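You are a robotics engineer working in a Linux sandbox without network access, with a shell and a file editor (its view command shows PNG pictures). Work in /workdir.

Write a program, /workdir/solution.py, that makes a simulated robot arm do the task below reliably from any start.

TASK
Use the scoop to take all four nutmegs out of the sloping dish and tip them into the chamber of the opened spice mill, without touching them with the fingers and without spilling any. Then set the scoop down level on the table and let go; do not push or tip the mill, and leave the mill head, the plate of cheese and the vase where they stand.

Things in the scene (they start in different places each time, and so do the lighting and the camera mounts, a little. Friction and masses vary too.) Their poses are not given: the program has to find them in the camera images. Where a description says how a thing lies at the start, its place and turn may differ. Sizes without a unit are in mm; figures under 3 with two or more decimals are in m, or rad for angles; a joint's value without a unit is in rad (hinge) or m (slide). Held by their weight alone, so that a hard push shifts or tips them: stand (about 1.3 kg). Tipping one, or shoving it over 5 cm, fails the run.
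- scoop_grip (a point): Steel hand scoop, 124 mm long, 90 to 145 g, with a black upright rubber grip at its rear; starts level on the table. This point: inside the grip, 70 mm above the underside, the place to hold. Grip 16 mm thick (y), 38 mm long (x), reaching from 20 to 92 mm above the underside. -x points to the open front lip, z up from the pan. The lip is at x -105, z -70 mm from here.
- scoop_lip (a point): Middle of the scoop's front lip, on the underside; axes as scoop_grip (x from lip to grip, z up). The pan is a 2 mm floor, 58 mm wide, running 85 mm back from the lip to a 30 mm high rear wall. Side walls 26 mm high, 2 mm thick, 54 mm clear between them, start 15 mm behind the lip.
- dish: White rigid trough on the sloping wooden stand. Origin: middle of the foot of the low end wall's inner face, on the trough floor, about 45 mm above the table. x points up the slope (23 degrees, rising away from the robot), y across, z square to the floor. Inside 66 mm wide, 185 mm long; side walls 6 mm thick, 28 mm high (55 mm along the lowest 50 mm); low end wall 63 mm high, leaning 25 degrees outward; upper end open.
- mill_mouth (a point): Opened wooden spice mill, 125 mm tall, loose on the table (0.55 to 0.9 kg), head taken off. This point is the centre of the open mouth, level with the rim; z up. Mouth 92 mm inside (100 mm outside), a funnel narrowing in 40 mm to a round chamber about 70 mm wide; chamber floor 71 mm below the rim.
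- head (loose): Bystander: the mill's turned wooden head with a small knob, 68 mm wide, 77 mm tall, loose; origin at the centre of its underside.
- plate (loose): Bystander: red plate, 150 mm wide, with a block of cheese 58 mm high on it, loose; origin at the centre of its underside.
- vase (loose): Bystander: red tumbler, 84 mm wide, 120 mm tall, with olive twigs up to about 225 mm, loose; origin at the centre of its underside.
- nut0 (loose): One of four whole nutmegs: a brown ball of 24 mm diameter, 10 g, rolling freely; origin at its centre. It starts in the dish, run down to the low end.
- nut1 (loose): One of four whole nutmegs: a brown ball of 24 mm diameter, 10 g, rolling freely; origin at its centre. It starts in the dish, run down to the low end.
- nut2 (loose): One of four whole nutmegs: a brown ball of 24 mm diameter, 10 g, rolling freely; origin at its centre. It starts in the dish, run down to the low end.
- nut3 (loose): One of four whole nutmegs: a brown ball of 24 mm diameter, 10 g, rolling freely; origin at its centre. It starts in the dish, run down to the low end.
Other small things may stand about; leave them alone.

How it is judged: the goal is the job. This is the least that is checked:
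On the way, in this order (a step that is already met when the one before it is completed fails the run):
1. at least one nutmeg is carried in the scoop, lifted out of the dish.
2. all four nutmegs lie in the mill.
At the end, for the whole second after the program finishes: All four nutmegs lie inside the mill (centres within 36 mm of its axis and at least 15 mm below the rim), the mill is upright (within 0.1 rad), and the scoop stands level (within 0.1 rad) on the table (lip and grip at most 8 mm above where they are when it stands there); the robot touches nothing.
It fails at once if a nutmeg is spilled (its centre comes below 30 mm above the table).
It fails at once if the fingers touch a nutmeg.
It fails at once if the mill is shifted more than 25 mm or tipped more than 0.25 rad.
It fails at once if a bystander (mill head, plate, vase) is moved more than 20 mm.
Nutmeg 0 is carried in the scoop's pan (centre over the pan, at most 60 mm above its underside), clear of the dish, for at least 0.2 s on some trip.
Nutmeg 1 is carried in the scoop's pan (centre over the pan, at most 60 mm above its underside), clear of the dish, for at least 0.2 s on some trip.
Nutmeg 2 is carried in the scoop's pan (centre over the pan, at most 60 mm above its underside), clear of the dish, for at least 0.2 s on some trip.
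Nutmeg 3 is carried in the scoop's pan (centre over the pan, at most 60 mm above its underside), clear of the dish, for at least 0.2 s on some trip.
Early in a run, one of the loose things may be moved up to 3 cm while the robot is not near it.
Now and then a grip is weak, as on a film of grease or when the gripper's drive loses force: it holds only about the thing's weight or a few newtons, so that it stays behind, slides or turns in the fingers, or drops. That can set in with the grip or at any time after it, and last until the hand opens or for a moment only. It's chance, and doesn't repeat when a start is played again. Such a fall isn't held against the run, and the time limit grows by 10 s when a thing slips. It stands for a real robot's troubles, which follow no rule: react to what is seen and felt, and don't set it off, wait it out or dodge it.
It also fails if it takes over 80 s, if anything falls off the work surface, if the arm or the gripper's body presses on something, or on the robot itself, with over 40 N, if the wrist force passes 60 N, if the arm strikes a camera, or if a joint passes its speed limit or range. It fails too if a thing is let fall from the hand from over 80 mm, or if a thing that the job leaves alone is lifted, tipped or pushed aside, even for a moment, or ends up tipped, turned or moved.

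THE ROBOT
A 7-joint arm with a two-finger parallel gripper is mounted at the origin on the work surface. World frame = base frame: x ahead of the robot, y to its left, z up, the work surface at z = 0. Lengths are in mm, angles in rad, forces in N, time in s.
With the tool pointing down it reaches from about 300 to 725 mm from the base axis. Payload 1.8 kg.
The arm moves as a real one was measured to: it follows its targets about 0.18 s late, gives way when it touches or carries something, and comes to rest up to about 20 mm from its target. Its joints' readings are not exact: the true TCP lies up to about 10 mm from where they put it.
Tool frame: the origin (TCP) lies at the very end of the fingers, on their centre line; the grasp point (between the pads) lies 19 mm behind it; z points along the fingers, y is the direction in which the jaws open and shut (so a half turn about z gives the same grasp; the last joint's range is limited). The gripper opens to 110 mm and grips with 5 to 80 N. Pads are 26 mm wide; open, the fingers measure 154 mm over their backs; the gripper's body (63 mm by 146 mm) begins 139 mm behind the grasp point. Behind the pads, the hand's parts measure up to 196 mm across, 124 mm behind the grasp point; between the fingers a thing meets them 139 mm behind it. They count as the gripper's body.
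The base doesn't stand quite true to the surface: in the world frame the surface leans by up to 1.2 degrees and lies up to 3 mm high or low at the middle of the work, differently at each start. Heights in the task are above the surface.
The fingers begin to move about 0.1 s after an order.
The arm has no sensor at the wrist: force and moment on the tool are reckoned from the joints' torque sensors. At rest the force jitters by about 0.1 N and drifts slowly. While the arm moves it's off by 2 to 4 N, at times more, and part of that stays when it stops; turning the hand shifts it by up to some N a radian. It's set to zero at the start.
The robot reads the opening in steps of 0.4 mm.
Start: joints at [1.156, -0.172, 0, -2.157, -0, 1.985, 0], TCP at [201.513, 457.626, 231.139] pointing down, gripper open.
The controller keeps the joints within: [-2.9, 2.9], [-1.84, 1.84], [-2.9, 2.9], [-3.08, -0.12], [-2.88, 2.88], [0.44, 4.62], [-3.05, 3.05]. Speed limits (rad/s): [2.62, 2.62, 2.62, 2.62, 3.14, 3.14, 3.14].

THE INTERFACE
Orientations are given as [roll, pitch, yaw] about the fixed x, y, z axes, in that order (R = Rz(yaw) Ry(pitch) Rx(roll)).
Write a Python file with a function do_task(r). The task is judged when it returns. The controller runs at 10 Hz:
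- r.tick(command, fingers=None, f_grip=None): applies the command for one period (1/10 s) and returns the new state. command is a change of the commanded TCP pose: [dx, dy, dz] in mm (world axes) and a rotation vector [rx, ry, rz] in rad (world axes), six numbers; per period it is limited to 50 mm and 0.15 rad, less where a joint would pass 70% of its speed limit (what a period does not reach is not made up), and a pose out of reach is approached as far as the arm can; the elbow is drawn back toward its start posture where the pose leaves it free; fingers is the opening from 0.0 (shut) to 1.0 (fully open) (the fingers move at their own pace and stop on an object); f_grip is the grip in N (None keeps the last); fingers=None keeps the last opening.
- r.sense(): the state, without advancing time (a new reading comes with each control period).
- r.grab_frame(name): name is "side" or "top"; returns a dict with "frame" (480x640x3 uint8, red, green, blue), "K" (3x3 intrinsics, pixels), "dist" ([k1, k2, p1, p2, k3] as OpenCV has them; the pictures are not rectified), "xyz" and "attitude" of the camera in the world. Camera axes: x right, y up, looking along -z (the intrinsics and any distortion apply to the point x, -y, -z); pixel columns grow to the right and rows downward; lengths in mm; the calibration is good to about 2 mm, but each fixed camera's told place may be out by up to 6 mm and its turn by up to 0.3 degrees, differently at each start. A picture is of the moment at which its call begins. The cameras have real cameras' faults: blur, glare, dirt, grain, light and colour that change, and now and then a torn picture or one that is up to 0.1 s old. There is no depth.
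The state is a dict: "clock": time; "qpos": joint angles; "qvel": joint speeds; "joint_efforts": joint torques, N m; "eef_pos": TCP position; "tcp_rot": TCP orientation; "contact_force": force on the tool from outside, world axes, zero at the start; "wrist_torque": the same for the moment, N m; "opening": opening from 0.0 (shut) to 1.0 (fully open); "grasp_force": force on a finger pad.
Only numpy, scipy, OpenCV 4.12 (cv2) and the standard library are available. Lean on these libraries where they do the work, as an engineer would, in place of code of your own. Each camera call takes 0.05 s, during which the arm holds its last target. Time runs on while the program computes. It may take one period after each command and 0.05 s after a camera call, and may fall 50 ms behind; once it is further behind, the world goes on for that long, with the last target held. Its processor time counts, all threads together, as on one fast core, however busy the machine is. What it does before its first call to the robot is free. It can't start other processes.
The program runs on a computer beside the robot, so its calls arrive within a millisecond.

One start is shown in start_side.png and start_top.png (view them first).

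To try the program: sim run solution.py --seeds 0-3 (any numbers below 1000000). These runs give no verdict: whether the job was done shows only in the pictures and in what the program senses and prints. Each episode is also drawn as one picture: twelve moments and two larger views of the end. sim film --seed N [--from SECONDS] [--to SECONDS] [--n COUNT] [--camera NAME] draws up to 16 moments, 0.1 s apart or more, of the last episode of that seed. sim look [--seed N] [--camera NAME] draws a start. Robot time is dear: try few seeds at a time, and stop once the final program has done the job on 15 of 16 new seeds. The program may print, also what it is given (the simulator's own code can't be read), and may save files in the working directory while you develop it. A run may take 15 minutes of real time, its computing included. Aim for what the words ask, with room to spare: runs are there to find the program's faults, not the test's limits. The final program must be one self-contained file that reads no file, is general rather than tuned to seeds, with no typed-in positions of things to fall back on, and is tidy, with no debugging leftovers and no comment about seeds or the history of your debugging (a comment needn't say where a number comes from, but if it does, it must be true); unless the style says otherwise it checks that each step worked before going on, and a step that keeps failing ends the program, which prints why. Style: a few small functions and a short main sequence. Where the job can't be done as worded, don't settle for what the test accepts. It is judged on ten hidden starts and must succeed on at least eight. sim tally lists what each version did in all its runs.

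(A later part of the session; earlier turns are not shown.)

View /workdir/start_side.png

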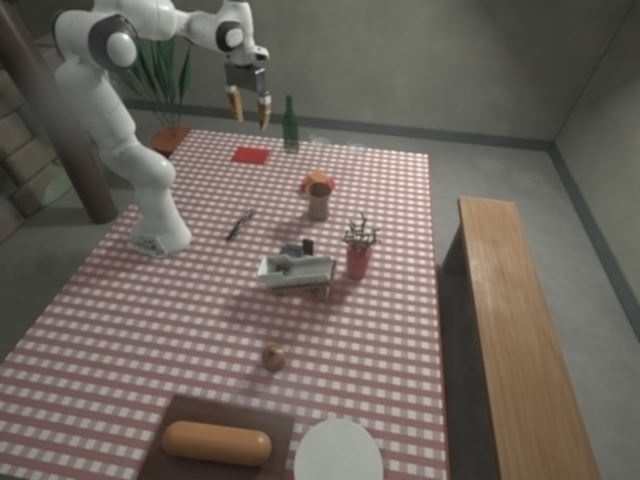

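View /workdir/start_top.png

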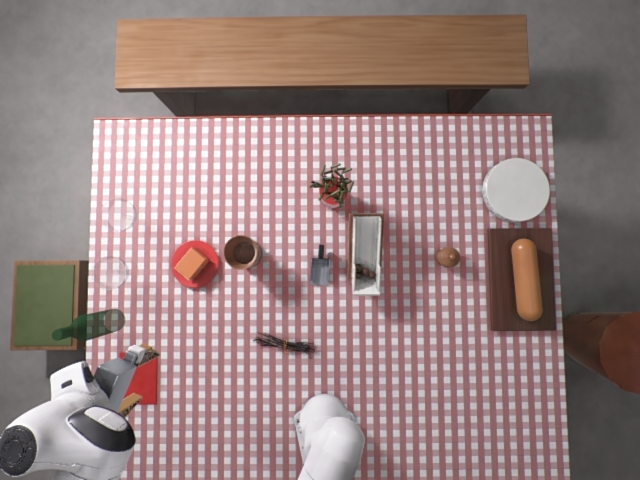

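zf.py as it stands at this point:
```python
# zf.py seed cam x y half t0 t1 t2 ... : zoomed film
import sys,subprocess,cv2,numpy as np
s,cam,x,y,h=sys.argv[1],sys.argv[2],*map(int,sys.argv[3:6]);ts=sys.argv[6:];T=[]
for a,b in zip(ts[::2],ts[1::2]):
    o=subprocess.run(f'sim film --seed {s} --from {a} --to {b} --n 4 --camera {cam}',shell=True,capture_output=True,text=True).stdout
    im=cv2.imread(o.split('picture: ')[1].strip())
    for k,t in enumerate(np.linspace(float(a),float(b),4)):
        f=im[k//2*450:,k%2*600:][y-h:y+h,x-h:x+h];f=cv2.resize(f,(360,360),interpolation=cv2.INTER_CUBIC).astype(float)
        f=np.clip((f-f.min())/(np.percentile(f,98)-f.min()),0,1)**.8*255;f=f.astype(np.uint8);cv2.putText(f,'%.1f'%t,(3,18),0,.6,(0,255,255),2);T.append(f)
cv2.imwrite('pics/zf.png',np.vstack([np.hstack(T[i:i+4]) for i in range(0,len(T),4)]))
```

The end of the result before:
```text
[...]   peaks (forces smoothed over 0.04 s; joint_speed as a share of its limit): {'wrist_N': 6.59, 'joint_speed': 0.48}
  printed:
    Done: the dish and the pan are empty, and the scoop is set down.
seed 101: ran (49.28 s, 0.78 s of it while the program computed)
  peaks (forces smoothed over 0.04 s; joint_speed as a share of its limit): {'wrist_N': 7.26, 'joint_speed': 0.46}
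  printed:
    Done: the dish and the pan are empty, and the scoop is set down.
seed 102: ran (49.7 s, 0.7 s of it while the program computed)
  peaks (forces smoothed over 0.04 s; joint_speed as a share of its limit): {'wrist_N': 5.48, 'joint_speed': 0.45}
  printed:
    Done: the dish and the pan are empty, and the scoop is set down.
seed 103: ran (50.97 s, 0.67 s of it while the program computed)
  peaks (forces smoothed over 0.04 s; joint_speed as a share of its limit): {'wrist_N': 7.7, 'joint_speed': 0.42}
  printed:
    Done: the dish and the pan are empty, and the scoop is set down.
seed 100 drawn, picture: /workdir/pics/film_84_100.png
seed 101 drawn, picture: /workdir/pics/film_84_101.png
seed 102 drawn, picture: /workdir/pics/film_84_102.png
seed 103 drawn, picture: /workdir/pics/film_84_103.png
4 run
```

```bash
cd /workdir && cat > ver.py <<'E'
# ver.py seed:end ... : independent check from the films
import sys,subprocess,cv2,numpy as np
def film(s,a,b,cam):
    o=subprocess.run(f'sim film --seed {s} --from {a} --to {b} --n 4 --camera {cam}',shell=True,capture_output=True,text=True).stdout
    im=cv2.imread(o.split('picture: ')[1].strip());return [im[k//2*450:,k%2*600:][:450,:600] for k in range(4)]
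def tone(f,g=.6): f=f.astype(float);return (np.clip((f-f.min())/(np.percentile(f,98)-f.min()),0,1)**g*255).astype(np.uint8)
R=[]
for a in sys.argv[1:]:
    s,e=a.split(':');e=float(e)
    T=film(s,0,e,'top');P=film(s,e-17.6,e-15.2,'top');S=film(s,e-.3,e,'side')[3]
    a,b=T[0],T[3];d=np.dstack([cv2.cvtColor(x,6) for x in (a,b,b)])
    c=lambda f:cv2.resize(f[40:330,90:510],(580,400),interpolation=cv2.INTER_CUBIC)
    pan=np.vstack([np.hstack([tone(cv2.resize(p[150:290,200:340],(200,200),interpolation=cv2.INTER_CUBIC)) for p in P[i:i+2]]) for i in (0,2)])
    row=np.hstack([c(d),tone(c(b)),pan,tone(cv2.resize(S[120:340,190:380],(345,400),interpolation=cv2.INTER_CUBIC),.8)]);cv2.putText(row,s,(5,25),0,.9,(0,255,255),2);R.append(row)
cv2.imwrite('pics/v.png',np.vstack(R))
E
python3 ver.py 100:51.6 101:49.2 102:49.6 103:50.9
```

View /workdir/pics/v.png

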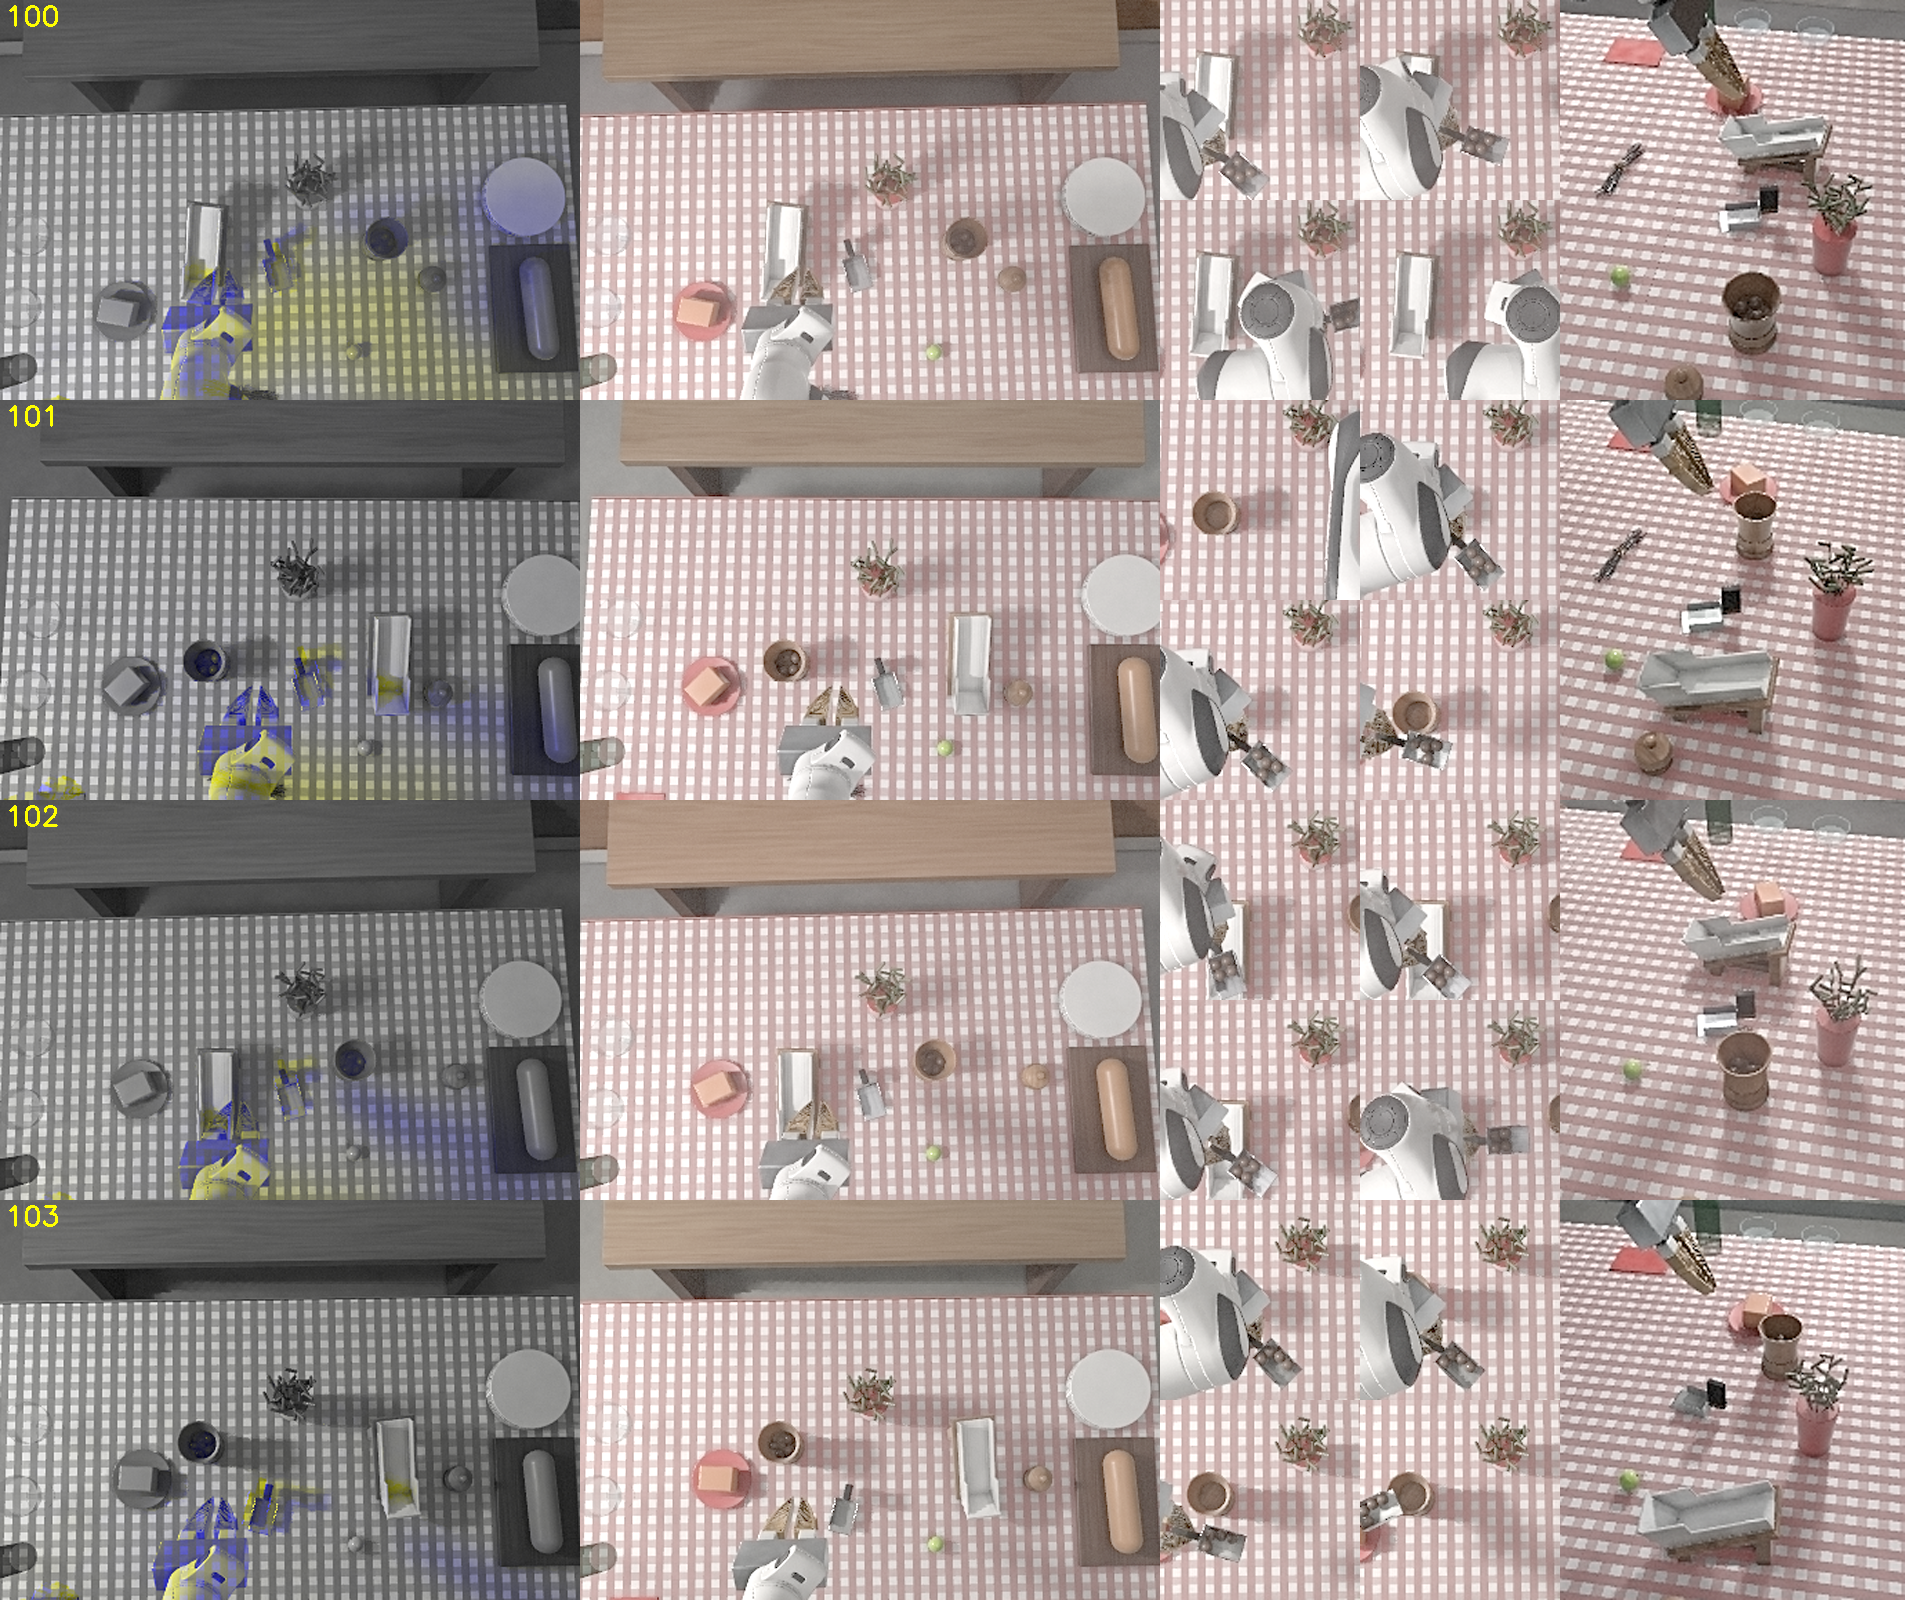

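```bash
cd /workdir && python3 - <<'E'
s=open('ver.py').read()
a=s.index("    c=lambda");b=s.index("cv2.imwrite")
s=s[:a]+'''    c=lambda f:cv2.resize(f[130:330,140:470],(495,300),interpolation=cv2.INTER_CUBIC)
    g=(b[...,2].astype(float)-b[...,1])/(b[...,2]+1.)*0+cv2.cvtColor(b,6)/np.float32(cv2.cvtColor(a,6)+1.)
    k=cv2.GaussianBlur(cv2.cvtColor(b,6).astype(np.float32),(0,0),6)+cv2.GaussianBlur(g.astype(np.float32),(0,0),4)*60
    x,y=cv2.minMaxLoc(k[185:240,200:400])[2];x+=200;y+=185
    m=cv2.resize(b[y-19:y+19,x-19:x+19],(300,300),interpolation=cv2.INTER_LANCZOS4).astype(float);lo,hi=np.percentile(m[100:200,100:200],[1,99]);m=(np.clip((m-lo)/(hi-lo)*.8,0,1)**.8*255).astype(np.uint8)
    pan=np.hstack([tone(cv2.resize(p[225:295,215:295],(343,300),interpolation=cv2.INTER_CUBIC)) for p in P[:2]])
    row=np.hstack([c(d),m,pan,tone(cv2.resize(S[140:320,200:370],(283,300),interpolation=cv2.INTER_CUBIC),.8)]);cv2.putText(row,s,(5,25),0,.9,(0,255,255),2);R.append(row)
'''+s[b:]
s=s.replace("e-17.6,e-15.2","e-17.3,e-15.5")
open('ver.py','w').write(s)
E
cat > val.sh <<'E'
sim run solution.py --seeds $1 | grep -v drawn | tee val.log
python3 ver.py $(sed -nE 's/^seed ([0-9]+): ran \(([0-9]+\.[0-9]).*/\1:\2/p' val.log)
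E
python3 ver.py 100:51.6 101:49.2 102:49.6 103:50.9; cp pics/v.png pics/v0.png; bash val.sh 104-109
```

View /workdir/pics/v0.png

View /workdir/pics/v.png

```text
seed 104: ran (65.28 s, 1.07 s of it while the program computed)
  peaks (forces smoothed over 0.04 s; joint_speed as a share of its limit): {'wrist_N': 8.74, 'joint_speed': 0.42}
  printed:
    Trying again: the scoop did not meet the table
    Done: the dish and the pan are empty, and the scoop is set down.
seed 105: ran (51.49 s, 0.69 s of it while the program computed)
  peaks (forces smoothed over 0.04 s; joint_speed as a share of its limit): {'wrist_N': 7.0, 'joint_speed': 0.5}
  printed:
    Done: the dish and the pan are empty, and the scoop is set down.
seed 106: ran (50.28 s, 0.68 s of it while the program computed)
  peaks (forces smoothed over 0.04 s; joint_speed as a share of its limit): {'wrist_N': 5.9, 'joint_speed': 0.53}
  printed:
    Done: the dish and the pan are empty, and the scoop is set down.
seed 107: ran (54.53 s, 0.62 s of it while the program computed)
  peaks (forces smoothed over 0.04 s; joint_speed as a share of its limit): {'wrist_N': 8.1, 'joint_speed': 0.52}
  printed:
    The grip is weak; closing the fingers anew.
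    Done: the dish and the pan are empty, and the scoop is set down.
seed 108: ran (51.28 s, 0.68 s of it while the program computed)
  peaks (forces smoothed over 0.04 s; joint_speed as a share of its limit): {'wrist_N': 6.96, 'joint_speed': 0.52}
  printed:
    Done: the dish and the pan are empty, and the scoop is set down.
seed 109: ran (69.41 s, 1.01 s of it while the program computed)
  peaks (forces smoothed over 0.04 s; joint_speed as a share of its limit): {'wrist_N': 7.88, 'joint_speed': 0.48}
  printed:
    The scoop has shifted in the fingers; gripping it anew.
    Trying again: the scoop did not meet the table
    Done: the dish and the pan are empty, and the scoop is set down.
6 run
```

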